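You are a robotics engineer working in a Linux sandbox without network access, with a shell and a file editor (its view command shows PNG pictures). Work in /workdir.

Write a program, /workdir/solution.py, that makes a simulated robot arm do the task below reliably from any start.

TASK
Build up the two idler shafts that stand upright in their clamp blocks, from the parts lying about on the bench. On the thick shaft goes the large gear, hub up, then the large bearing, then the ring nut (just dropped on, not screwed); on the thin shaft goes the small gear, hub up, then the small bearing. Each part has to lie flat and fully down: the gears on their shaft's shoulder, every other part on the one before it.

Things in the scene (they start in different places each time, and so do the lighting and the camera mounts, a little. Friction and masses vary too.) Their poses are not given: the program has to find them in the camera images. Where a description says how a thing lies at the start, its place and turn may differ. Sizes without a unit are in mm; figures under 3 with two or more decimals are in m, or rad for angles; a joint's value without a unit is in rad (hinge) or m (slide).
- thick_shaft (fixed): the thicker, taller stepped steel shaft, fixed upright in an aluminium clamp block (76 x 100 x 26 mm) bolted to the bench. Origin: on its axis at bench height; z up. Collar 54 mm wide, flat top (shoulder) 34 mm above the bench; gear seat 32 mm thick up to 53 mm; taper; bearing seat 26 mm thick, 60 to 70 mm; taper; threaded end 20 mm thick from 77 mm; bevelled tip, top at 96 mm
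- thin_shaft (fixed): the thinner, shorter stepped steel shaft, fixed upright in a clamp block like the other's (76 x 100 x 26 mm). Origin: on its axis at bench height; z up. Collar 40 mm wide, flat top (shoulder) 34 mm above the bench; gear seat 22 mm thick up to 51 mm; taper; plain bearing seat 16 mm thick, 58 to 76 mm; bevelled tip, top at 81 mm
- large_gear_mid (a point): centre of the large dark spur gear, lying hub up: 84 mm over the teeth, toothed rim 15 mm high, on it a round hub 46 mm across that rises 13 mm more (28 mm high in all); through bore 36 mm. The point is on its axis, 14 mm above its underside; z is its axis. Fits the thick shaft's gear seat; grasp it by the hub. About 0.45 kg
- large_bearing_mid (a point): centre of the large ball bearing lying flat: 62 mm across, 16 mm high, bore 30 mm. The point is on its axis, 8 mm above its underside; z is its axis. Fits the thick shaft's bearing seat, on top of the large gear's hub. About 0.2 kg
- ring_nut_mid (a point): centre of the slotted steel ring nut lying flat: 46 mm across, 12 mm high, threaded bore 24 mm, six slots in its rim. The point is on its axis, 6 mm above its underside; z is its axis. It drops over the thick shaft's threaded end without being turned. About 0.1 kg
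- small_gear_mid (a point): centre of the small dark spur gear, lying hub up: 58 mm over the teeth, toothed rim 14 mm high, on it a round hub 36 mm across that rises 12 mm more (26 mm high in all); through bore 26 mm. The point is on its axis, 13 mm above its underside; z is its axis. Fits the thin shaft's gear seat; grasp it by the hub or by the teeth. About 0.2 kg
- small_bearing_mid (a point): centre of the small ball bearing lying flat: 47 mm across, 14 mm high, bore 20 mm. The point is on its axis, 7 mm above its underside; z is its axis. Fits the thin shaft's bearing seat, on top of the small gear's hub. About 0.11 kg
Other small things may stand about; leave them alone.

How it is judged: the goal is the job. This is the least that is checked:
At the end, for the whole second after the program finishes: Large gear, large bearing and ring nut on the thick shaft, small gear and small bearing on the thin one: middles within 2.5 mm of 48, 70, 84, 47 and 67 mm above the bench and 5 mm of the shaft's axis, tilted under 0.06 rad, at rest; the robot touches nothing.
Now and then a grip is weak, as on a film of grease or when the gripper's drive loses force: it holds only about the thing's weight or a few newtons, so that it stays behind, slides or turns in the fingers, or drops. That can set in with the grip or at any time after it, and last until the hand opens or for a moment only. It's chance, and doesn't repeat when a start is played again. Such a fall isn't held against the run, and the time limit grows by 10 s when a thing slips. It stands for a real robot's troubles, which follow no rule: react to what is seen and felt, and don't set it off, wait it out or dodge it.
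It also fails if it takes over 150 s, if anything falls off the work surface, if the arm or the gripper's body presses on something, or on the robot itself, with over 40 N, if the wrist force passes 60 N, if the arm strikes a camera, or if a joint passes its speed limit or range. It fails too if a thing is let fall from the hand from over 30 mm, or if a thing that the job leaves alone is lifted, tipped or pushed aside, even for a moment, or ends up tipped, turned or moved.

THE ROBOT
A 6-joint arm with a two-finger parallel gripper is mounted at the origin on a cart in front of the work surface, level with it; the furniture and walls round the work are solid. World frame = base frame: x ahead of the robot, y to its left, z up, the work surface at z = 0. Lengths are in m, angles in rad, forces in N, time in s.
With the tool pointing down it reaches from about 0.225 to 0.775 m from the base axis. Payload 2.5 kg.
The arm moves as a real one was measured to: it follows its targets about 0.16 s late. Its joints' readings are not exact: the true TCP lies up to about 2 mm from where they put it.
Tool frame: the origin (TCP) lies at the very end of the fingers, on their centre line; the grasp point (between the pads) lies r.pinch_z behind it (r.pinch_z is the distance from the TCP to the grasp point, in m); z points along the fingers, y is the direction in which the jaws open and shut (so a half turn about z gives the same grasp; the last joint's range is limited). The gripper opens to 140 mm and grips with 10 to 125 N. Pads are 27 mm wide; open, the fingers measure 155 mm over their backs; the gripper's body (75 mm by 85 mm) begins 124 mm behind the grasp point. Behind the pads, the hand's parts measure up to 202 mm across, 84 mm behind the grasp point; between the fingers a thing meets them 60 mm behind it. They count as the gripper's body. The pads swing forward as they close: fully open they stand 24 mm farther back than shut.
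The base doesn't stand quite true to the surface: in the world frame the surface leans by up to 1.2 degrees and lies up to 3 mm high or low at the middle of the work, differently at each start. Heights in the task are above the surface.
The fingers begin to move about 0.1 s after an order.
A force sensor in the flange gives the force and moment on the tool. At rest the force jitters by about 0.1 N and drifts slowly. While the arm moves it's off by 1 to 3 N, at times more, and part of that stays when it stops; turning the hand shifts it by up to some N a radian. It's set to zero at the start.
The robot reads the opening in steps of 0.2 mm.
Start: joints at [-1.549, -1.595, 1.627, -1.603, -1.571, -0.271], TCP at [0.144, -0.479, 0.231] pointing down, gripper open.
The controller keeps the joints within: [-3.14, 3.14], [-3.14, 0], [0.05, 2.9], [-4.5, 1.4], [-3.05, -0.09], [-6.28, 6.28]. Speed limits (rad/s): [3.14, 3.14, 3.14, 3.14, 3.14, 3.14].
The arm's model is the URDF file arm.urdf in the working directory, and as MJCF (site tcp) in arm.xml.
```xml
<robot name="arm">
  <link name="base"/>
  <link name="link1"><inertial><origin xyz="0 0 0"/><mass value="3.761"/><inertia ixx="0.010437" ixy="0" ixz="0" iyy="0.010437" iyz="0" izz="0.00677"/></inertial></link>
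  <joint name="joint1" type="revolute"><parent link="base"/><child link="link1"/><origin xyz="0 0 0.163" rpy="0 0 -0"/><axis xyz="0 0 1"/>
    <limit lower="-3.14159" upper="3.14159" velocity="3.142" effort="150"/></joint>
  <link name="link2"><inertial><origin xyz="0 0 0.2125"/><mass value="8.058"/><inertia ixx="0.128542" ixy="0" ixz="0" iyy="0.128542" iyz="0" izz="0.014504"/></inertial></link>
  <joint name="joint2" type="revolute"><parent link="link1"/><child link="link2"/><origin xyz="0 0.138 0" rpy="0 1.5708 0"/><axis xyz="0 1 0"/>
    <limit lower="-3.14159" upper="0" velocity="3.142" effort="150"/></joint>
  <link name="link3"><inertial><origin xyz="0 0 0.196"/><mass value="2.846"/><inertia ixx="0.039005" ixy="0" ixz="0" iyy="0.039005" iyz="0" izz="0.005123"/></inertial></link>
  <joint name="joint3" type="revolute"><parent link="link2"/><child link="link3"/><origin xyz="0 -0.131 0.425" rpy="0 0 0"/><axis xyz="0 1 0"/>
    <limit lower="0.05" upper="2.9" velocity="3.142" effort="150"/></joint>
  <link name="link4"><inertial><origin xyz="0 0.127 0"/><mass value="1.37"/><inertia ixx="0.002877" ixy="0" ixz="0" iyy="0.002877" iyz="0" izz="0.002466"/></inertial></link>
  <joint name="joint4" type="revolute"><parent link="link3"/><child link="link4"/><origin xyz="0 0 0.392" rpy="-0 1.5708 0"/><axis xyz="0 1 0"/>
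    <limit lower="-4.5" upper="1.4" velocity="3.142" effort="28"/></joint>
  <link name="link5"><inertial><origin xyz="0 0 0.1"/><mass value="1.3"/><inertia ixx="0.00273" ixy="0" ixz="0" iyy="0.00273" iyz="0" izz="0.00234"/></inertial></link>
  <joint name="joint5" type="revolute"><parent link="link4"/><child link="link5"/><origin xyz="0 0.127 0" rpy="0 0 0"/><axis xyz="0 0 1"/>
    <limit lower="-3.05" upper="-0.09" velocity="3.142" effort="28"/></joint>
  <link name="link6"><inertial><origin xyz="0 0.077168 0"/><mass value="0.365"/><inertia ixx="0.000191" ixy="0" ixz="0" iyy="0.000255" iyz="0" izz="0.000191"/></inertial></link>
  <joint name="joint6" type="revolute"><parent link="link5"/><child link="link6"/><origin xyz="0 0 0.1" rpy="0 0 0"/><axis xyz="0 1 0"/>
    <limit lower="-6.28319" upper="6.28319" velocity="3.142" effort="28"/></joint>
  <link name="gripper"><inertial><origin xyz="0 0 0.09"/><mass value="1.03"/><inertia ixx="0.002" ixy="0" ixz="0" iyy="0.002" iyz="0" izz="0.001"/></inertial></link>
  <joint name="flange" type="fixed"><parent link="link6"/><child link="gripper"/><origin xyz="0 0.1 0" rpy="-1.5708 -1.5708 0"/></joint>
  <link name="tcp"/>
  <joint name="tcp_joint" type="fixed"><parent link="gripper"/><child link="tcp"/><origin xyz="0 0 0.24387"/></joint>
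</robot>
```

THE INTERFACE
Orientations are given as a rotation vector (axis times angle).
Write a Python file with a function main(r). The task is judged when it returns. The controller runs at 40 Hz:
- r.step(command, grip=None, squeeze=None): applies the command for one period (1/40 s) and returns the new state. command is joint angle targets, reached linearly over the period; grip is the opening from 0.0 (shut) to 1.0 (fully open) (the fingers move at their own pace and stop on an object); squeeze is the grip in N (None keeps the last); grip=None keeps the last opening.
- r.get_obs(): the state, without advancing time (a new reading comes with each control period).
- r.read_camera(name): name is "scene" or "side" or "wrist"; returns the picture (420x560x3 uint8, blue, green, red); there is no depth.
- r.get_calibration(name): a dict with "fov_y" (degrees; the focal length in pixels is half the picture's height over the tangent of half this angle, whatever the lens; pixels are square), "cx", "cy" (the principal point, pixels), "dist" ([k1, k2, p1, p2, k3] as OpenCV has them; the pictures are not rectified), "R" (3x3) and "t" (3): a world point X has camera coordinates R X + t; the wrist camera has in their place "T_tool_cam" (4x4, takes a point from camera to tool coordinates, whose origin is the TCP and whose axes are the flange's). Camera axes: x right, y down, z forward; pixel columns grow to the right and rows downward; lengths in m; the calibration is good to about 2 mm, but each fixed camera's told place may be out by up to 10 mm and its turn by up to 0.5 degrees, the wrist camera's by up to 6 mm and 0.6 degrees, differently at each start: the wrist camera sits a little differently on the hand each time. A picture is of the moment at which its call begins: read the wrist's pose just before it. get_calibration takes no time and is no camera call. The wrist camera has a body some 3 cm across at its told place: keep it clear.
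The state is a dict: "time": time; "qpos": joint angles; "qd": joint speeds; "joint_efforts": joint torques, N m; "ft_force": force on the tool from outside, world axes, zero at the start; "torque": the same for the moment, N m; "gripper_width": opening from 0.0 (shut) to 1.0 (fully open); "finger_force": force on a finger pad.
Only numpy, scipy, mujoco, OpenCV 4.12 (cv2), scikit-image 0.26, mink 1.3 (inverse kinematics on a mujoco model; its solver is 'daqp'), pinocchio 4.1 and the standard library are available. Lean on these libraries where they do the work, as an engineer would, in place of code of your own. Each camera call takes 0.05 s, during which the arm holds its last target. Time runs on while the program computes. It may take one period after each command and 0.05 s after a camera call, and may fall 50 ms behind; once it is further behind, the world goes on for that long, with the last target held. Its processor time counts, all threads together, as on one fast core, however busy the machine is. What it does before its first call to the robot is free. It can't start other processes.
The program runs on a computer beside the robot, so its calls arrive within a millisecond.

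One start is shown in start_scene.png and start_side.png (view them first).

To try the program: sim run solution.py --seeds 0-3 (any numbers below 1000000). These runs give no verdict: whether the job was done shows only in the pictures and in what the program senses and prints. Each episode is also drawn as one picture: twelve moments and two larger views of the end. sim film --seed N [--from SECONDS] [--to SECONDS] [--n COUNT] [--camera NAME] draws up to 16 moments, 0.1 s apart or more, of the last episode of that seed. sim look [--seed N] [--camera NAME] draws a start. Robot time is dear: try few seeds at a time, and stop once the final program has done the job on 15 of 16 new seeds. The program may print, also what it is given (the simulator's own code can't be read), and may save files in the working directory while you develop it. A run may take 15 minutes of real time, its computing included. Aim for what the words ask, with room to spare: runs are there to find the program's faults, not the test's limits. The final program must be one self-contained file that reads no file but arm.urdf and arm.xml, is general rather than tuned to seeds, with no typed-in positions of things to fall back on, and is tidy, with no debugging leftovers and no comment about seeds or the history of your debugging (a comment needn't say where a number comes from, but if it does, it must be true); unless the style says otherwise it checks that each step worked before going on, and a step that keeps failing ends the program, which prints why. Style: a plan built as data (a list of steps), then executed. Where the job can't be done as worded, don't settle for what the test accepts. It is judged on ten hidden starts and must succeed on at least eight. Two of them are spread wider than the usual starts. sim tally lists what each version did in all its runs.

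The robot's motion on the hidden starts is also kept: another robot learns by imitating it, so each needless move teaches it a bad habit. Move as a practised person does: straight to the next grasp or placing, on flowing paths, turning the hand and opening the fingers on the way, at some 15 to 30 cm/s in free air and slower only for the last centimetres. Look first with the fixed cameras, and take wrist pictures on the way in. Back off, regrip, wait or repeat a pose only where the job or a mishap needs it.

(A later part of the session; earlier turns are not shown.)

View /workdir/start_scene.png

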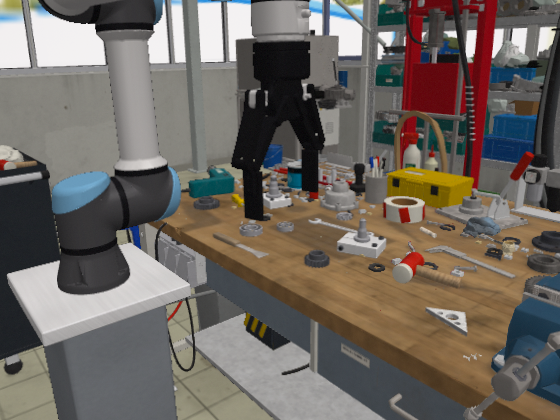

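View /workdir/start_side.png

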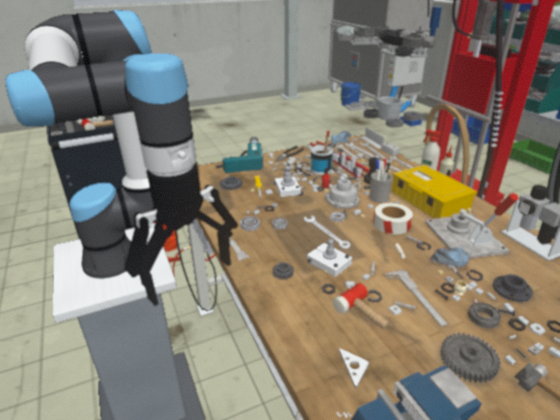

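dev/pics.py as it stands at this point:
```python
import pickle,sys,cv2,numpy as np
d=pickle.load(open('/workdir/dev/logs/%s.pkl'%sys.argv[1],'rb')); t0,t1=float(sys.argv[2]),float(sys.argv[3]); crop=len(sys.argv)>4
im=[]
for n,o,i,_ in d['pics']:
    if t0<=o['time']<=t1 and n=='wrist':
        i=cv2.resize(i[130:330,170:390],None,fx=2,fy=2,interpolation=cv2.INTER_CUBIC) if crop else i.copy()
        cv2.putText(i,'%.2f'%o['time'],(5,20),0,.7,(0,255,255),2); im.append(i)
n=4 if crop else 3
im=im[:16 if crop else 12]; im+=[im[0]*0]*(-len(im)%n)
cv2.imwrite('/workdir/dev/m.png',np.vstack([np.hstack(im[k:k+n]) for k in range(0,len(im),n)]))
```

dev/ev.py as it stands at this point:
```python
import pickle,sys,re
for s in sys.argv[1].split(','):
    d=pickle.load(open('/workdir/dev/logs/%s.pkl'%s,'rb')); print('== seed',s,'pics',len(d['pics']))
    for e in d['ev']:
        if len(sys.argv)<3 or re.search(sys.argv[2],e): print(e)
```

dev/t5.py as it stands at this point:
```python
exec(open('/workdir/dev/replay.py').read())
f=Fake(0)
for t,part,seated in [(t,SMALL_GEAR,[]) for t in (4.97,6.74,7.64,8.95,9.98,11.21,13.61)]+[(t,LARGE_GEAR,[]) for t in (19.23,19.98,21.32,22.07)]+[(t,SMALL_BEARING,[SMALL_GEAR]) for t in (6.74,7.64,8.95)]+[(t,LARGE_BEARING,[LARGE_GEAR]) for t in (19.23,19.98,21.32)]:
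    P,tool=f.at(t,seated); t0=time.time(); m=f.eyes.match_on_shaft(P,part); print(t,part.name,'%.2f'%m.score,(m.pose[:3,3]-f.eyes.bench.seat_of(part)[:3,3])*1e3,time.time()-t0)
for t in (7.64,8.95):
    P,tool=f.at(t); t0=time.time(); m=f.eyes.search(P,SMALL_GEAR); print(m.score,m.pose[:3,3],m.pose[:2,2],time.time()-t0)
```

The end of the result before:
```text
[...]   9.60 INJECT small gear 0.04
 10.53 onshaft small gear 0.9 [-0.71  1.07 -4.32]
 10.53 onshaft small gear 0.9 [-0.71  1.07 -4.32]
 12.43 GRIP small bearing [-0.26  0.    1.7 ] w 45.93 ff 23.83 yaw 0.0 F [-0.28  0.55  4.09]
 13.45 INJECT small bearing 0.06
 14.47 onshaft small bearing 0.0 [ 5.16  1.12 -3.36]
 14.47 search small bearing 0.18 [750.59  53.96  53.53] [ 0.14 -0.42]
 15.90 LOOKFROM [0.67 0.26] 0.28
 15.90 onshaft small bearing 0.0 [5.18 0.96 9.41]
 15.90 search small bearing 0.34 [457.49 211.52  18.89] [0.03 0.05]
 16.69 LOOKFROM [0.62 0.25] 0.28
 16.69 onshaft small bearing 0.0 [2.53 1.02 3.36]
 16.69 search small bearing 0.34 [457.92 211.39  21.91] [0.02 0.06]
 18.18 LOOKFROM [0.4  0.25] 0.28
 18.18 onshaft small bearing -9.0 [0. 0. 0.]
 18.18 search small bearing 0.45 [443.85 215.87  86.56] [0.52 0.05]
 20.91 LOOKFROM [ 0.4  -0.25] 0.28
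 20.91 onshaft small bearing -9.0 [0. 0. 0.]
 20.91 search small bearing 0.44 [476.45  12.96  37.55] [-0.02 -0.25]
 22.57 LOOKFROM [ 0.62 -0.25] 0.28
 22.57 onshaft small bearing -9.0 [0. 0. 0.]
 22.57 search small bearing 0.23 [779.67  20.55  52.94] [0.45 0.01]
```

```bash
cd /workdir; python3 dev/pics.py 11 26 32 c; cp dev/m.png dev/m2.png; sim film --seed 12 --from 13.4 --to 15.6 --n 12 --camera wrist; python3 dev/pics.py 12 13 23
```

View /workdir/dev/m.png

View /workdir/dev/m2.png

View /workdir/pics/film_29_12.png

```text
picture: /workdir/pics/part_2_12.png
```

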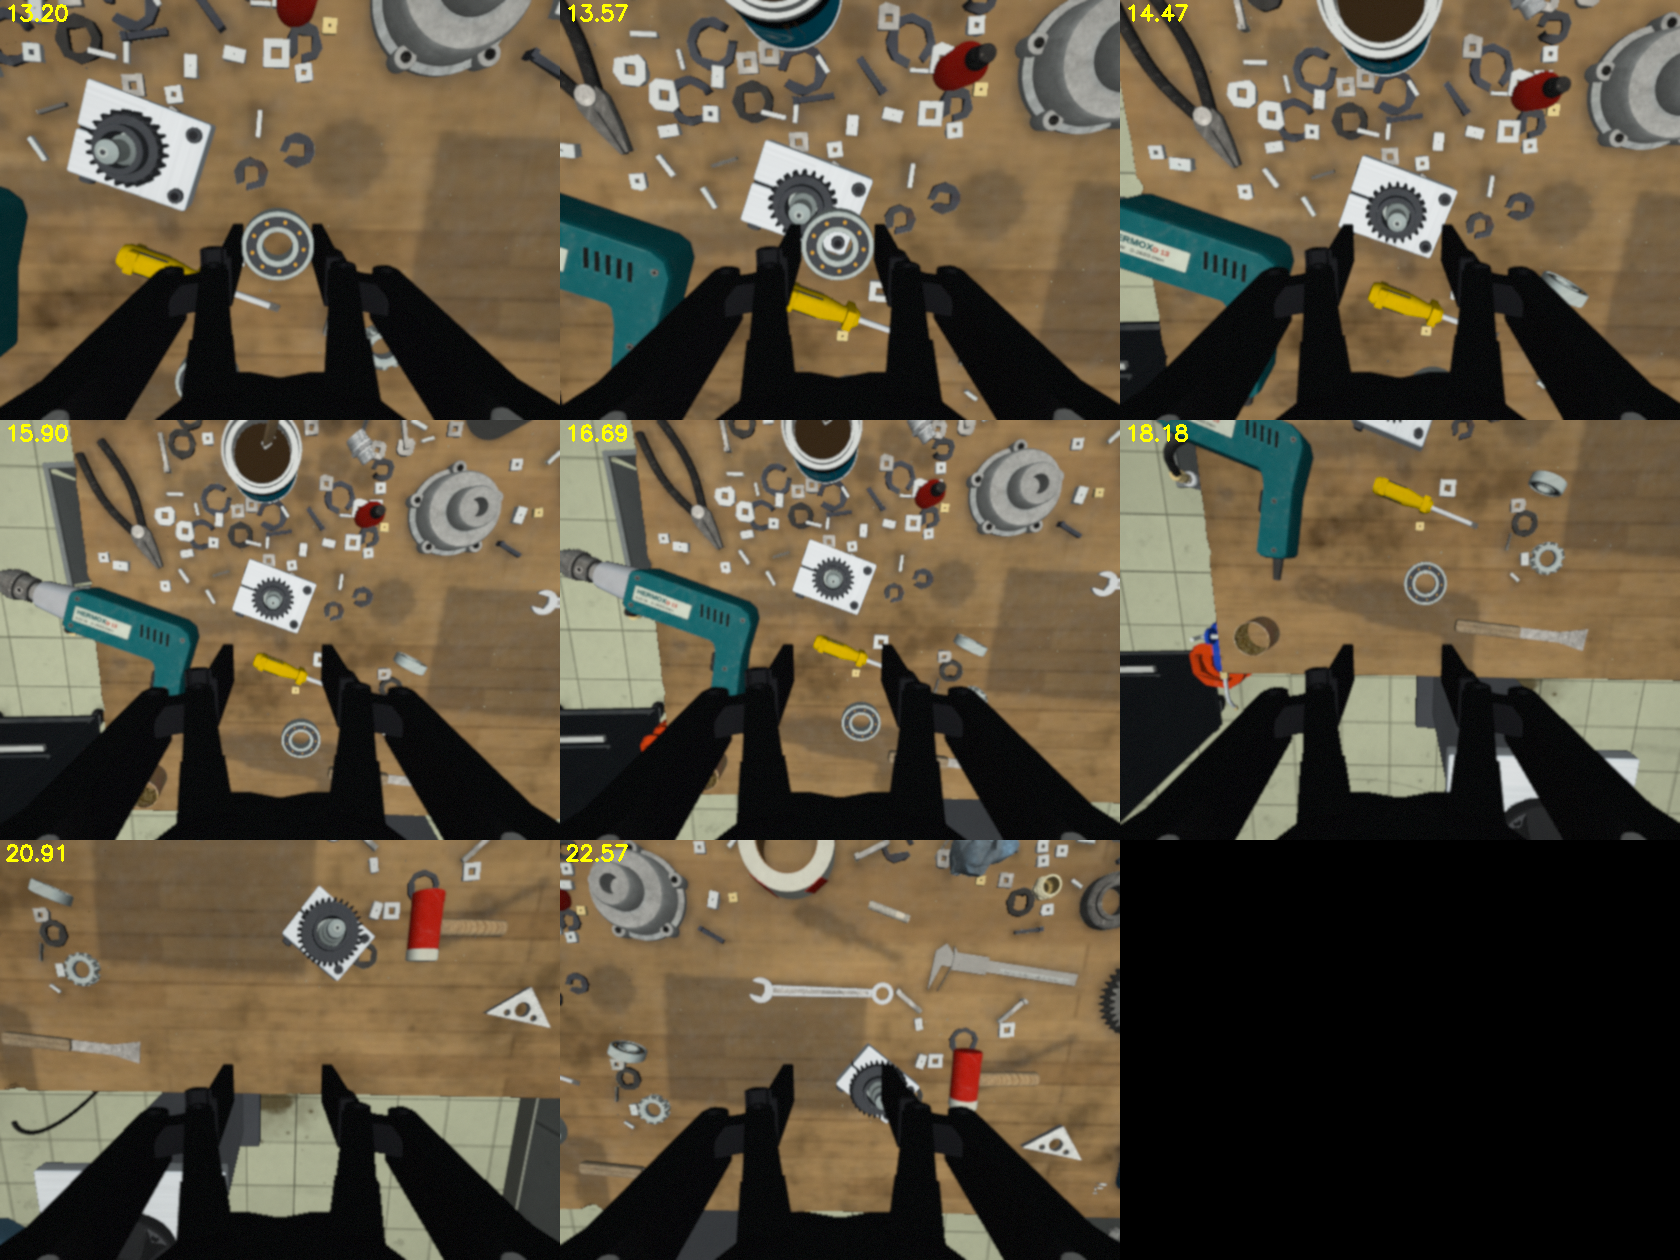

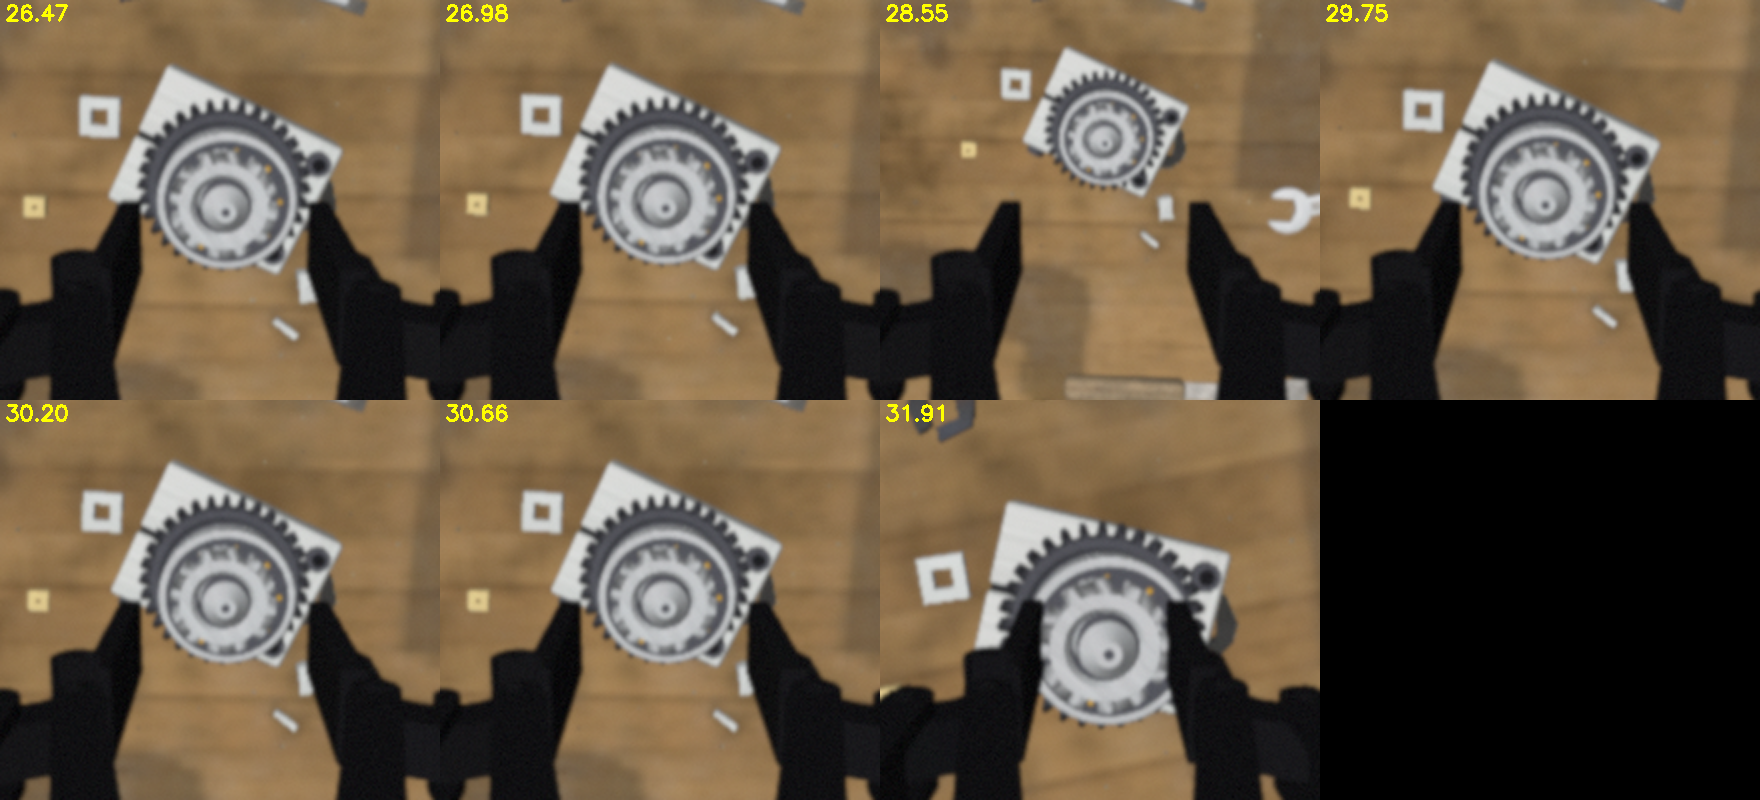

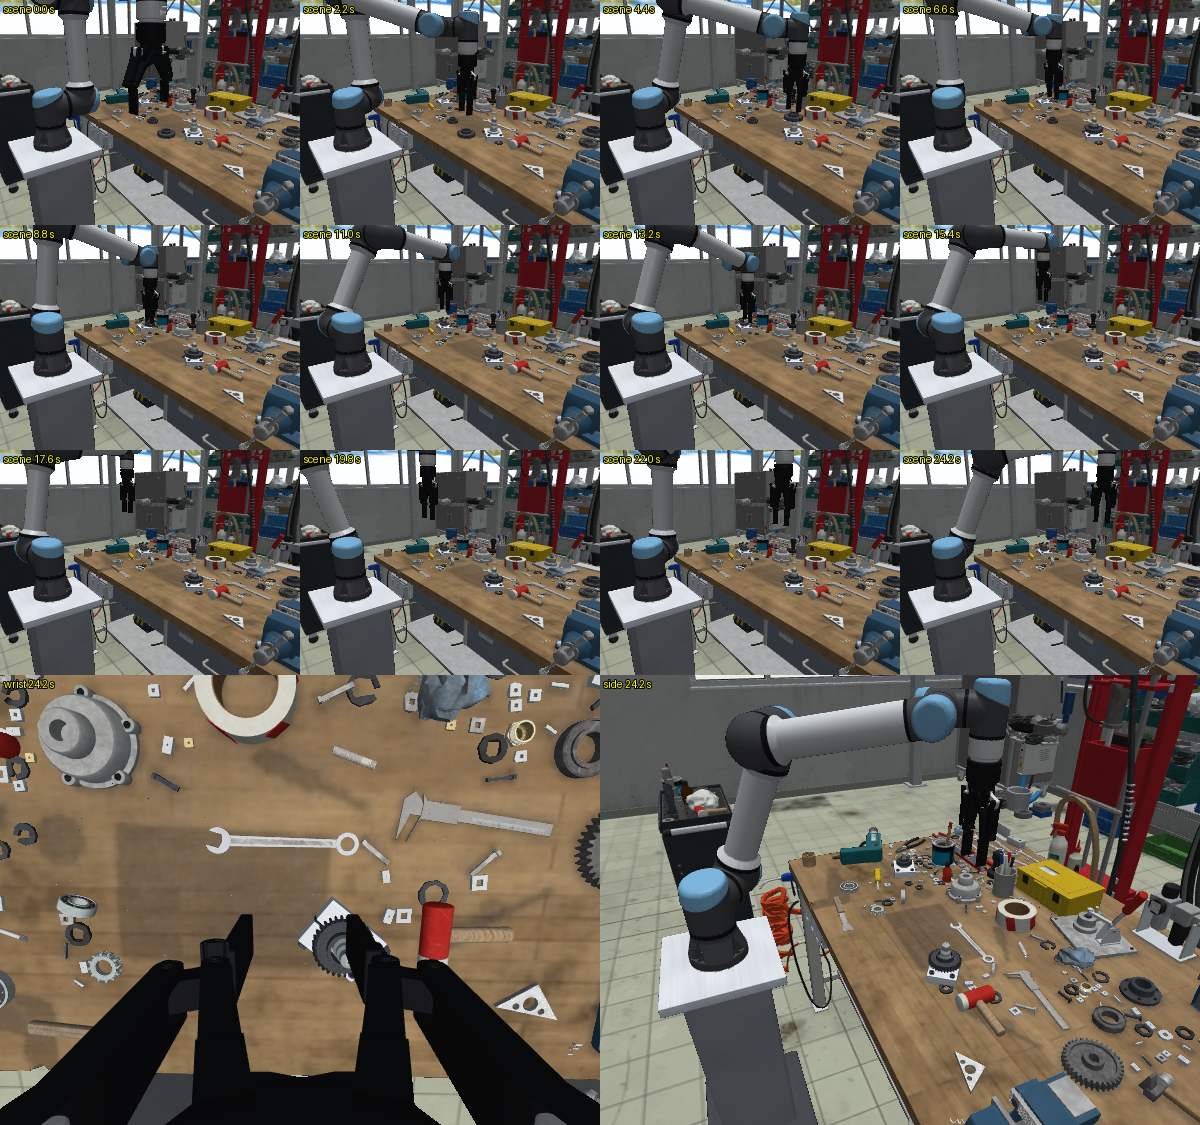

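```bash
cd /workdir; export OMP_NUM_THREADS=1; cat > dev/t8.py <<'E'
exec(open('/workdir/dev/replay.py').read())
from scipy.optimize import least_squares
def collect(seed):
    f=Fake(seed); obs=[]
    for p in f.pics[1:]:
        P,tool=f.at(p[1]['time']); b=f.eyes.bench
        if p[3]['held']: h=BY[p[3]['held']]; P.hide_cylinder(tool@p[3]['hold'],h.radius+.002,h.height)
        for th in list(b.yaws):
            m=match(P,th,b.pose_of(th),rough=True,least_share=.65)
            if m.score>(.88 if isinstance(th,Shaft) else .75) and np.linalg.norm(m.pose[:2,3]-b.xy(th))<.01:
                key=next((o[1] for o in obs if o[1][0] is th and np.linalg.norm(np.array(o[1][1])-m.pose[:2,3])<.006),(th,tuple(m.pose[:2,3])))
                obs.append((p[1]['time'],key,p[1],apply(np.linalg.inv(P.camera)@m.pose,centre_of(th)),m))
    f.p=f.pics[0]; f.eyes.bench.state[:]=0; P,tool=f.eyes.wrist_picture(); tp=[find_fingertip(P,tool,s) for s in (1,-1)]
    return f,obs,tp
def ba(f,obs,tp,joint,verbose=False,sd=1.8):
    TC=f.eyes.bench.told_mount; L=f.eyes.lenses['wrist']; keys=list(dict.fromkeys(o[1] for o in obs))
    def pred(x):
        C=pose(TC[:3,3]+x[:3],turn(x[3:6])@TC[:3,:3]); out=[]
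        for t,k,o,c,m in obs:
            xy=x[15+2*keys.index(k):][:2]; n=np.array([-x[7],-x[8],1]); p=np.r_[xy,x[6]+x[7:9]@(xy-[.5,0])]+n*centre_of(k[0])[2]
            e=apply(np.linalg.inv(fk(o['qpos']+x[9:15])@C),p); out.append(np.r_[(c[:2]/c[2]-e[:2]/e[2])*333,(c[2]/e[2]-1)*100])
        return np.array(out),np.concatenate([L.project(apply(np.linalg.inv(C),c))-u for c,u in tp])
    def g(x):
        a,b=pred(x); return np.r_[(a/[.3,.3,sd]).ravel(),b/.3,x[:3]/.004,x[3:6]/.005,x[9:15]/joint]
    x=least_squares(g,np.r_[np.zeros(15),np.concatenate([k[1] for k in keys])],loss='soft_l1',x_scale=1e-3).x
    print('  cam',x[:3]*1e3,x[3:6]*1e3,'plane',x[6:9]*1e3,'joint',x[9:15]*1e3,'rms',np.sqrt((pred(x)[0]**2).mean(0)),'mean',pred(x)[0].mean(0)[2].round(2))
    if verbose:
        for (t,k,o,c,m),e in zip(obs,pred(x)[0]): print('%.2f %-14s %.2f'%(t,k[0].name,m.score),e,c*1e3)
if __name__=='__main__':
  for seed in (10,11,8,9,6,5):
    f,obs,tp=collect(seed); S=f.d['state']; print(seed,len(obs),'\n  EKF',S[:3]*1e3,S[3:6]*1e3,'plane',S[6:9]*1e3)
    ba(f,obs,tp,1e-6); ba(f,obs,tp,1.5e-3,seed in(11,))
    if seed in (10,11):
        for p in f.pics[:16]: print('     %.2f'%p[1]['time'],p[3]['state'][:9]*1e3)
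E
python3 dev/t8.py; python3 -c "
import pickle,cv2,numpy as np
o=[]
for s in (10,11,8,9):
    d=pickle.load(open('dev/logs/%d.pkl'%s,'rb')); w=[p[2] for p in d['pics'] if p[0]=='wrist']; o.append(np.hstack([w[0],w[2],w[3]]))
cv2.imwrite('dev/m.png',np.vstack(o))"
```

View /workdir/dev/m.png

```text
10 55 
  EKF [ 3.16  2.63 -0.72] [-3.04 -0.97 -4.63] plane [ -0.62 -16.48   8.  ]
  cam [ 3.24  2.78 -1.47] [-2.66 -0.62 -5.77] plane [  0.06 -17.79   8.26] joint [ 0.  0.  0.  0.  0. -0.] rms [0.08 0.12 0.98] mean -0.39
  cam [ 3.08  2.77 -1.36] [-3.7  -0.2  -2.12] plane [ -0.17 -17.67   8.44] joint [ 0.    0.25  0.12  0.81  1.02 -4.45] rms [0.06 0.11 0.96] mean -0.33
     0.07 [0. 0. 0. 0. 0. 0. 0. 0. 0.]
     1.14 [ 2.64  3.25 -0.42 -1.88  0.81  2.16  0.    0.    0.  ]
     1.77 [ 2.7   3.45 -0.43 -1.04  0.55  2.35 -1.91  1.3   5.4 ]
     2.32 [ 3.06  2.86 -0.31 -3.38 -1.31  0.9  -0.99 -0.45  5.1 ]
     3.79 [ 3.38  2.75 -0.17 -3.53 -3.05 -0.46 -0.93 -9.14  8.21]
     4.02 [  3.37   2.64  -0.18  -3.99  -2.99  -0.54  -1.47 -12.17   7.74]
     4.79 [  3.37   2.64  -0.18  -3.99  -2.99  -0.54  -1.47 -12.17   7.74]
     6.21 [  3.37   2.64  -0.18  -3.99  -2.99  -0.54  -1.47 -12.17   7.74]
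     6.36 [  3.37   2.64  -0.18  -3.99  -2.99  -0.54  -1.47 -12.17   7.74]
     6.83 [  3.37   2.64  -0.18  -3.99  -2.99  -0.54  -1.47 -12.17   7.74]
     7.41 [ 2.93  2.54 -0.28 -4.21 -0.84 -1.45 -1.2  -8.38  8.08]
     9.33 [ 3.04  2.61 -0.29 -3.81 -1.33 -1.7  -1.16 -8.79  8.02]
     9.68 [ 3.05  2.61 -0.3  -3.76 -1.32 -1.9  -1.27 -9.99  7.88]
     12.16 [  3.03   2.63  -0.32  -3.57  -1.16  -2.25  -1.39 -11.42   7.61]
     12.66 [  3.03   2.63  -0.32  -3.57  -1.16  -2.25  -1.39 -11.42   7.61]
     12.76 [  3.03   2.63  -0.32  -3.57  -1.16  -2.25  -1.39 -11.42   7.61]
11 20 
  EKF [ 2.58 -1.87 -1.1 ] [ 6.2   9.39 -5.9 ] plane [-5.75 20.48 -6.69]
  cam [ 2.86 -2.9  -0.36] [  3.27   8.43 -11.12] plane [-6.36 50.45 -3.56] joint [-0.  0. -0. -0. -0. -0.] rms [0.79 0.9  1.49] mean -0.75
  cam [ 2.48 -2.26 -0.46] [ 4.97  9.36 -7.39] plane [-6.34 47.96 -4.14] joint [-0.    0.38 -0.23  0.02 -1.74 -2.16] rms [0.77 0.91 1.47] mean -0.73
1.77 small gear     0.85 [-0.44 -0.24  0.51] [ -96.44 -114.48  385.11]
1.77 large gear     0.94 [ 0.15 -0.24  0.4 ] [-251.98   38.4   419.88]
2.34 small gear     0.85 [ 0.1   0.39 -1.83] [  0.37   4.29 283.77]
2.34 large gear     0.92 [ 0.04 -0.64 -0.05] [-210.15   66.7   305.89]
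4.32 thin shaft     0.92 [ 0.   -0.    1.11] [-22.47 -10.27 313.4 ]
6.37 large gear     0.89 [-0.22  1.45 -1.21] [ -3.36  28.58 289.33]
6.37 ring nut       0.87 [0.15 3.09 1.45] [-70.39 -99.22 278.17]
7.89 ring nut       0.87 [-2.84 -0.13  0.55] [ -37.04 -103.93  286.28]
8.54 ring nut       0.86 [-0.1   0.01 -3.64] [117.97 -49.58 328.77]
8.84 ring nut       0.87 [ 0.1  0.  -2.7] [190.14 -22.53 337.67]
10.42 ring nut       0.87 [ 0.11 -0.03 -0.1 ] [227.55  -9.09 354.63]
10.77 ring nut       0.87 [-0.34  0.71 -0.12] [227.63 -16.74 358.13]
11.52 large bearing  0.88 [-0.17  1.58 -1.43] [-163.81  -73.82  317.94]
11.52 small bearing  0.87 [-0.    0.   -1.32] [ -3.26  -7.26 333.65]
14.39 ring nut       0.85 [ 1.23  0.53 -2.5 ] [  3.74 -18.89 326.16]
14.77 ring nut       0.87 [ 1.21  0.15 -0.25] [-80.28 -67.67 322.54]
15.72 ring nut       0.87 [-0.45 -0.88 -0.27] [-108.2   -85.83  335.62]
17.87 large bearing  0.90 [-0.    0.   -1.23] [-98.53 -93.56 337.68]
18.39 large bearing  0.90 [ 0.42 -0.14 -1.39] [ -5.06  12.36 272.42]
23.19 ring nut       0.85 [ 0.03 -0.37 -0.51] [ 12.17  17.76 281.39]
     0.07 [0. 0. 0. 0. 0. 0. 0. 0. 0.]
     1.17 [ 3.64 -2.62  0.21  1.45  1.16 -1.55  0.    0.    0.  ]
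     1.77 [ 3.72 -2.45  0.21  2.18  0.81 -1.38 -1.52  1.05  3.1 ]
     2.34 [ 3.45 -1.84  0.06  4.61  2.32  0.11 -3.66  3.87  2.55]
     4.02 [ 3.48 -1.29  0.03  6.96  2.2   0.55 -5.9   9.35 -7.31]
     4.32 [ 3.48 -1.29  0.03  6.98  2.2   0.56 -5.87  9.52 -7.27]
     5.29 [ 3.38 -1.21  0.01  7.44  2.69  0.23 -5.32 12.86 -6.71]
     5.82 [ 3.38 -1.21  0.01  7.44  2.69  0.23 -5.32 12.86 -6.71]
     6.37 [ 3.37 -1.19  0.01  7.53  2.7   0.26 -4.91 13.78 -5.73]
     7.89 [ 3.54 -2.34 -0.01  3.66  2.11 -4.51 -6.43 20.21 -5.96]
     8.54 [ 3.61 -1.92  0.01  5.09  1.74 -3.19 -6.03 18.72 -6.14]
     8.84 [ 3.56 -2.15 -0.01  4.06  1.98 -3.27 -6.91 16.52 -7.61]
     10.42 [ 3.53 -2.2  -0.02  3.96  2.17 -3.7  -6.61 17.81 -6.44]
     10.77 [ 3.53 -2.2  -0.02  3.96  2.17 -3.7  -6.61 17.81 -6.44]
     11.52 [ 3.31 -1.9  -0.1   5.52  3.27 -4.4  -6.14 18.26 -6.52]
     14.39 [ 3.   -1.92 -0.25  5.53  5.06 -5.15 -5.93 18.11 -5.68]
8 19 
  EKF [1.09 1.55 3.47] [  5.15   1.41 -10.84] plane [ -2.4  -21.98   2.58]
  cam [0.88 1.35 3.51] [  4.95   2.37 -12.73] plane [ -3.98 -15.28  -9.7 ] joint [ 0.  0.  0.  0. -0. -0.] rms [0.51 0.43 0.73] mean -0.4
  cam [0.75 1.64 3.46] [ 5.43  3.06 -9.85] plane [ -3.78 -17.32  -7.63] joint [ 0.    0.34  0.68  0.76 -0.67 -2.83] rms [0.5  0.42 0.63] mean -0.26
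9 23 
  EKF [-0.07 -2.41  3.81] [ 4.92 -3.02 -7.08] plane [ -2.64 -14.98  -8.43]
  cam [ 0.68 -2.94  3.93] [ 2.8  -5.19 -8.4 ] plane [ -3.45 -10.39  -7.63] joint [-0.  0.  0.  0. -0. -0.] rms [0.63 0.54 0.97] mean -0.77
  cam [-0.18 -2.74  3.69] [ 1.85 -2.16 -1.98] plane [ -3.9  -14.07  -9.91] joint [-0.    1.17  2.6   2.82  0.55 -7.74] rms [0.6  0.5  0.72] mean -0.33
6 30 
  EKF [-0.47 -2.86  6.76] [-2.08  2.69 -4.82] plane [ -0.29 -13.61   4.24]
  cam [-0.09 -2.74  6.67] [-1.34  2.36 -5.99] plane [ -0.31 -15.44   4.39] joint [ 0.  0.  0.  0.  0. -0.] rms [0.11 0.07 0.98] mean -0.78
  cam [-0.2  -2.58  6.55] [-1.81  2.72 -1.93] plane [ -0.18 -15.24   4.41] joint [ 0.   -0.02 -0.12  0.29  0.48 -4.44] rms [0.1  0.07 0.98] mean -0.78
5 16 
  EKF [-4.44 -1.98  0.34] [  3.07  -1.45 -12.02] plane [-3.39 -3.91 19.94]
  cam [-4.45 -1.95  0.34] [  3.35  -1.77 -12.82] plane [-3.21 -9.58 23.19] joint [-0.  0.  0.  0.  0. -0.] rms [0.18 0.06 0.82] mean -0.56
  cam [-4.46 -1.99  0.3 ] [  2.42  -1.21 -10.08] plane [ -3.55 -10.16  22.72] joint [-0.    0.24  0.59  0.31  0.87 -3.65] rms [0.12 0.05 0.79] mean -0.51
```

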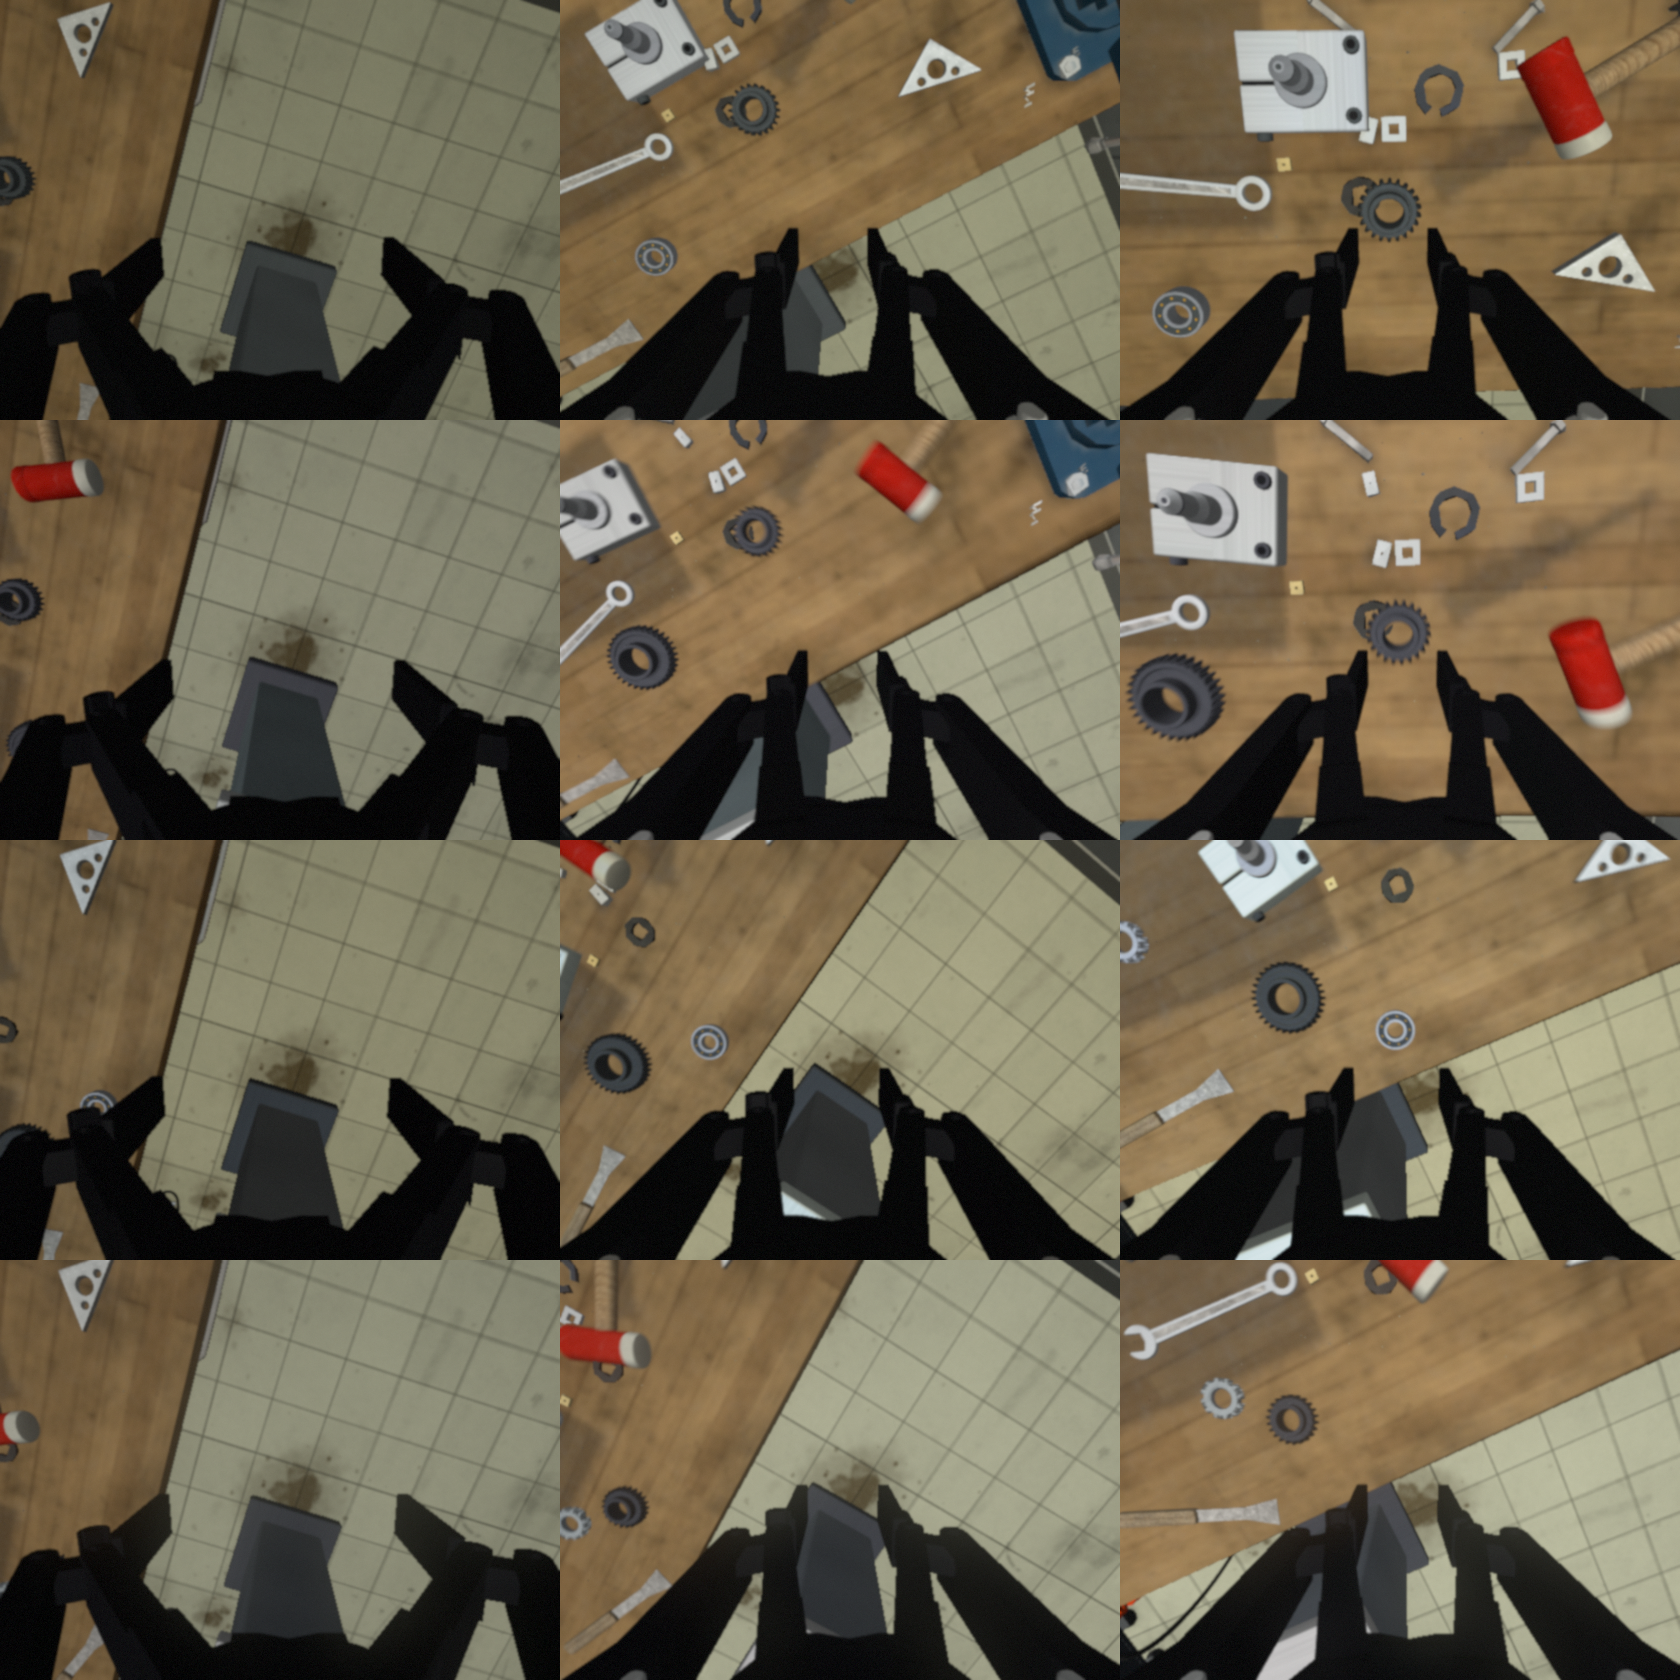

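```bash
cd /workdir; export OMP_NUM_THREADS=1; cat > dev/t9.py <<'E'
src=open('/workdir/dev/t8.py').read().split("if __name__")[0]
src=src.replace("fk(o['qpos']+x[9:15])","fk(o['qpos']+x[9:15]+EXTRA(o,x[-6:]))").replace("np.concatenate([k[1] for k in keys])]","np.concatenate([k[1] for k in keys]),np.zeros(6)]").replace("x[9:15]/joint]","x[9:15]/joint,x[-6:]/.05]").replace("'rms',","'extra',x[-6:]*1e3,'rms',").replace("b/.3,","[b[0]/.3,b[2]/.3,(b[1]+b[3])/.5],").replace("e,c*1e3)","e,c*1e3,o['qd'])")
exec(src)
for seed in (11,8,9,10,7,4):
    f,obs,tp=collect(seed); print(seed,len(obs))
    for name,EXTRA in (('none',lambda o,x:0),('lag',lambda o,x:x[0]*o['qd']),('backlash',lambda o,x:x*np.tanh(o['qd']/.01)),('lag6',lambda o,x:x*o['qd'])):
        print(name,end=''); ba(f,obs,tp,1e-3,seed==11 and name=='lag')
f=Fake(11); P,tool=f.at(2.34); b=f.eyes.bench
for T in Finder(P,b).propose(THIN,2): k,m=f.eyes.identify(P,THIN,T); print(k and k.name,m.score,m.pose[:3,3],[match(P,s,m.pose).score for s in STACKS])
E
python3 dev/t9.py; python3 dev/ev.py 11 'register|REJ'
```

```text
11 20
none  cam [ 2.32 -2.73 -0.53] [  3.8    9.62 -10.73] plane [-6.2  49.59 -3.38] joint [ 0.    0.15 -0.13  0.04 -0.57 -0.2 ] extra [0. 0. 0. 0. 0. 0.] rms [0.81 0.92 1.47] mean -0.74
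lag  cam [ 3.29 -1.1  -0.03] [10.75  3.25 -9.51] plane [-6.    1.33 -7.04] joint [ 0.    0.14  0.26  0.53  0.06 -0.18] extra [-10.11   0.     0.     0.     0.     0.  ] rms [0.07 0.1  1.48] mean -0.84
1.77 small gear     0.85 [-0.1   0.01  0.5 ] [ -96.44 -114.48  385.11] [ 0.47  0.33  0.12 -0.44  0.   -0.47]
1.77 large gear     0.94 [ 0.01 -0.01  0.41] [-251.98   38.4   419.88] [ 0.47  0.33  0.12 -0.44  0.   -0.47]
2.34 small gear     0.85 [ 0.06  0.03 -1.87] [  0.37   4.29 283.77] [ 0.17  0.32  0.11 -0.44  0.01 -0.23]
2.34 large gear     0.92 [ 0.02 -0.14  0.04] [-210.15   66.7   305.89] [ 0.17  0.32  0.11 -0.44  0.01 -0.23]
4.32 thin shaft     0.92 [-0.    0.   -0.03] [-22.47 -10.27 313.4 ] [ 0.36  0.11 -0.15  0.05 -0.    0.35]
6.37 large gear     0.89 [-0.04  0.13 -0.57] [ -3.36  28.58 289.33] [-0.07 -0.04  0.6  -0.56  0.   -0.07]
6.37 ring nut       0.87 [-0.06  0.06 -0.08] [-70.39 -99.22 278.17] [-0.07 -0.04  0.6  -0.56  0.   -0.07]
7.89 ring nut       0.87 [0.05 0.1  0.67] [ -37.04 -103.93  286.28] [ 0.48 -0.19 -0.36  0.55 -0.01  0.48]
8.54 ring nut       0.86 [ 0.11 -0.01 -3.85] [117.97 -49.58 328.77] [ 0.56  0.25 -0.26  0.01 -0.01  0.56]
8.84 ring nut       0.87 [-0.12  0.01 -2.81] [190.14 -22.53 337.67] [ 0.41  0.28 -0.31  0.04 -0.01  0.41]
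10.42 ring nut       0.87 [-0.02 -0.03  0.01] [227.55  -9.09 354.63] [-0.   -0.04 -0.11  0.15 -0.   -0.  ]
10.77 ring nut       0.87 [ 0.01 -0.11 -0.22] [227.63 -16.74 358.13] [ 0.01 -0.22  0.25 -0.03 -0.    0.01]
11.52 large bearing  0.88 [ 0.01 -0.02 -0.98] [-163.81  -73.82  317.94] [ 0.11  0.2   0.3  -0.5  -0.   -1.37]
11.52 small bearing  0.87 [-0.    0.   -0.68] [ -3.26  -7.26 333.65] [ 0.11  0.2   0.3  -0.5  -0.   -1.37]
14.39 ring nut       0.85 [ 0.06  0.33 -3.08] [  3.74 -18.89 326.16] [-0.31  0.38 -0.45  0.07  0.01 -0.31]
14.77 ring nut       0.87 [-0.01 -0.08 -0.96] [-80.28 -67.67 322.54] [-0.19  0.33 -0.43  0.08  0.01 -0.19]
15.72 ring nut       0.87 [ 0.15 -0.06 -0.75] [-108.2   -85.83  335.62] [ 0.   -0.03 -0.1   0.12 -0.   -0.  ]
17.87 large bearing  0.90 [ 0.    0.   -0.22] [-98.53 -93.56 337.68] [ 0.58  0.11  0.04 -0.15 -0.01  0.48]
18.39 large bearing  0.90 [-0.02  0.01 -0.5 ] [ -5.06  12.36 272.42] [ 0.25  0.35  0.18 -0.52 -0.01  0.21]
23.19 ring nut       0.85 [-0.15  0.02 -1.91] [ 12.17  17.76 281.39] [-0.17  0.27  0.22 -0.48  0.    0.34]
backlash  cam [ 2.41 -0.98 -0.37] [10.92  8.09 -8.07] plane [-5.32 49.35 -2.14] joint [ 0.   -0.07 -0.45 -0.67 -0.2  -0.19] extra [-1.39  3.87 -1.    0.41  1.96  2.3 ] rms [0.4  0.69 1.11] mean -0.42
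lag6  cam [ 3.26 -1.09 -0.01] [10.78  3.31 -9.58] plane [-6.09  4.23 -6.58] joint [-0.    0.1   0.19  0.35  0.2  -0.18] extra [-10.07  -7.51  -9.72  -9.28  -9.35  -9.72] rms [0.08 0.09 1.44] mean -0.83
8 19
none  cam [0.87 1.39 3.51] [  5.24   2.43 -12.97] plane [ -3.79 -17.2   -8.05] joint [ 0.    0.18  0.5   0.47 -0.16 -0.19] extra [0. 0. 0. 0. 0. 0.] rms [0.51 0.42 0.66] mean -0.31
lag  cam [1.05 1.68 3.58] [  6.8    1.48 -13.79] plane [ -3.31 -11.34  -1.41] joint [ 0.    0.12  0.27  0.35  0.27 -0.19] extra [-3.91  0.    0.    0.    0.    0.  ] rms [0.06 0.05 0.72] mean -0.49
backlash  cam [0.84 1.15 3.56] [  4.15   2.34 -13.14] plane [ -3.95 -12.43  -7.14] joint [-0.    0.19  0.44  0.34  0.03 -0.18] extra [-1.07 -0.84 -1.42 -0.64 -0.31 -1.73] rms [0.17 0.17 0.72] mean -0.37
lag6  cam [0.99 1.65 3.57] [  6.68   1.74 -13.8 ] plane [ -3.34 -11.03  -1.4 ] joint [ 0.    0.15  0.33  0.4   0.28 -0.19] extra [-3.92 -3.66 -3.67 -3.32 -7.99 -3.71] rms [0.05 0.04 0.71] mean -0.48
9 23
none  cam [-0.07 -3.07  3.74] [ 2.52 -3.01 -9.52] plane [ -3.84 -13.32  -9.32] joint [ 0.    0.59  2.78  1.6   0.35 -0.2 ] extra [0. 0. 0. 0. 0. 0.] rms [0.6  0.49 0.75] mean -0.41
lag  cam [ 0.65 -2.83  4.02] [ 3.43 -6.85 -8.8 ] plane [ -3.29 -13.48  -7.15] joint [-0.    0.02  0.1   0.3   0.54 -0.19] extra [-4.34  0.    0.    0.    0.    0.  ] rms [0.07 0.07 0.98] mean -0.79
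backlash  cam [ 0.43 -2.97  3.95] [ 2.75 -5.69 -8.67] plane [ -2.89 -12.59  -7.85] joint [ 0.    0.11  0.25  0.28  0.23 -0.19] extra [-1.25 -0.14  0.28  1.06  0.68 -0.98] rms [0.33 0.37 0.84] mean -0.58
lag6  cam [ 0.59 -2.84  4.01] [ 3.39 -6.54 -8.84] plane [ -3.33 -13.05  -7.05] joint [ 0.    0.02  0.13  0.34  0.52 -0.19] extra [-4.57 -3.76 -3.98 -3.81 -6.54 -3.91] rms [0.06 0.07 0.97] mean -0.78
10 55
none  cam [ 3.17  2.54 -1.31] [-3.41 -0.39 -6.38] plane [ -0.19 -17.83   8.47] joint [-0.    0.17  0.24  0.55  0.85 -0.14] extra [0. 0. 0. 0. 0. 0.] rms [0.06 0.11 0.96] mean -0.33
lag  cam [ 3.2   2.53 -1.32] [-3.42 -0.51 -6.49] plane [ -0.21 -18.05   8.46] joint [-0.    0.13  0.33  0.55  0.85 -0.14] extra [-0.19  0.    0.    0.    0.    0.  ] rms [0.06 0.11 0.97] mean -0.34
backlash  cam [ 3.22  2.5  -1.13] [-3.25 -0.55 -6.65] plane [ -0.52 -18.25   8.41] joint [ 0.    0.18  0.72  0.54  0.83 -0.14] extra [-0.1  -0.37 -0.04  0.1  -0.11 -0.19] rms [0.04 0.09 0.96] mean -0.32
lag6  cam [ 3.18  2.42 -1.08] [-3.55 -0.54 -6.68] plane [ -0.61 -18.84   8.03] joint [-0.    0.27  0.72  0.66  1.18 -0.14] extra [-0.48 -1.72 -0.01  0.3   0.02 -0.37] rms [0.04 0.1  0.96] mean -0.32
7 19
none  cam [-0.88  1.3   3.52] [ 3.12  6.11 -3.66] plane [-1.8   8.94 15.44] joint [-0.    0.12  0.37  0.27  0.45 -0.1 ] extra [0. 0. 0. 0. 0. 0.] rms [0.07 0.05 0.78] mean -0.66
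lag  cam [-0.87  1.3   3.52] [ 3.1   6.06 -3.61] plane [-1.82  9.13 15.49] joint [ 0.    0.12  0.37  0.27  0.45 -0.1 ] extra [-0.1  0.   0.   0.   0.   0. ] rms [0.06 0.05 0.78] mean -0.66
backlash  cam [-0.37  1.44  3.69] [ 3.84  3.42 -3.65] plane [-1.53  9.13 18.53] joint [-0.    0.1   0.21  0.16  0.14 -0.11] extra [-0.65  0.14  0.01 -0.35  1.29 -1.92] rms [0.05 0.05 0.67] mean -0.54
lag6  cam [-0.75  1.42  3.57] [ 3.74  5.43 -3.66] plane [-1.88 10.2  17.49] joint [ 0.    0.15  0.36  0.23  0.2  -0.11] extra [-0.93  0.62  0.17 -0.26 -0.64 -2.02] rms [0.04 0.04 0.75] mean -0.64
4 42
none  cam [-2.35 -0.69 -2.31] [-0.13  2.99 -3.09] plane [  0.37 -17.31  -3.67] joint [ 0.    0.14  0.35  0.67  0.3  -0.1 ] extra [0. 0. 0. 0. 0. 0.] rms [0.09 0.1  0.62] mean -0.48
lag  cam [-2.34 -0.68 -2.31] [-0.1   2.91 -3.1 ] plane [  0.33 -17.25  -3.65] joint [ 0.    0.15  0.36  0.65  0.33 -0.1 ] extra [-0.08  0.    0.    0.    0.    0.  ] rms [0.09 0.1  0.62] mean -0.49
backlash  cam [-2.41 -0.61 -2.34] [ 0.2   3.29 -2.9 ] plane [  0.18 -16.27  -3.69] joint [-0.    0.11  0.32  0.49  0.15 -0.1 ] extra [ 0.   -0.01 -0.18 -0.11 -0.09  0.26] rms [0.07 0.09 0.65] mean -0.51
lag6  cam [-2.34 -0.67 -2.31] [-0.04  2.94 -3.05] plane [  0.29 -16.74  -3.23] joint [ 0.    0.15  0.33  0.65  0.27 -0.1 ] extra [ 0.01 -0.08 -0.2   0.   -4.93  0.94] rms [0.08 0.1  0.63] mean -0.5
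None -9.0 [ 0.6  -0.25 -0.  ] [np.float32(0.561159), np.float32(0.77661484)]
== seed 11 pics 37
  1.17 register small gear [ 488.88 -389.58   -3.34] axis [0. 0.] True flat True
  1.34 register large gear [ 431.63 -177.78   -7.35] axis [-0. -0.] True flat True
  4.02 register thin shaft [ 597.65 -246.7    -2.89] axis [-0.01  0.01] True flat True
  6.09 register ring nut [ 559.82 -110.96    1.62] axis [-0.01  0.01] True flat True
  8.54 register thick shaft [546.46 115.15  -7.03] axis [-0.02  0.01] True flat True
  8.97 register large bearing [397.47 331.62 -11.78] axis [-0.02  0.01] True flat True
 10.77 register small bearing [418.46 153.25  -4.59] axis [-0.02  0.01] True flat True
 30.20 register ring nut [547.12 114.32  72.64] axis [-0.09  0.07] True flat False
```

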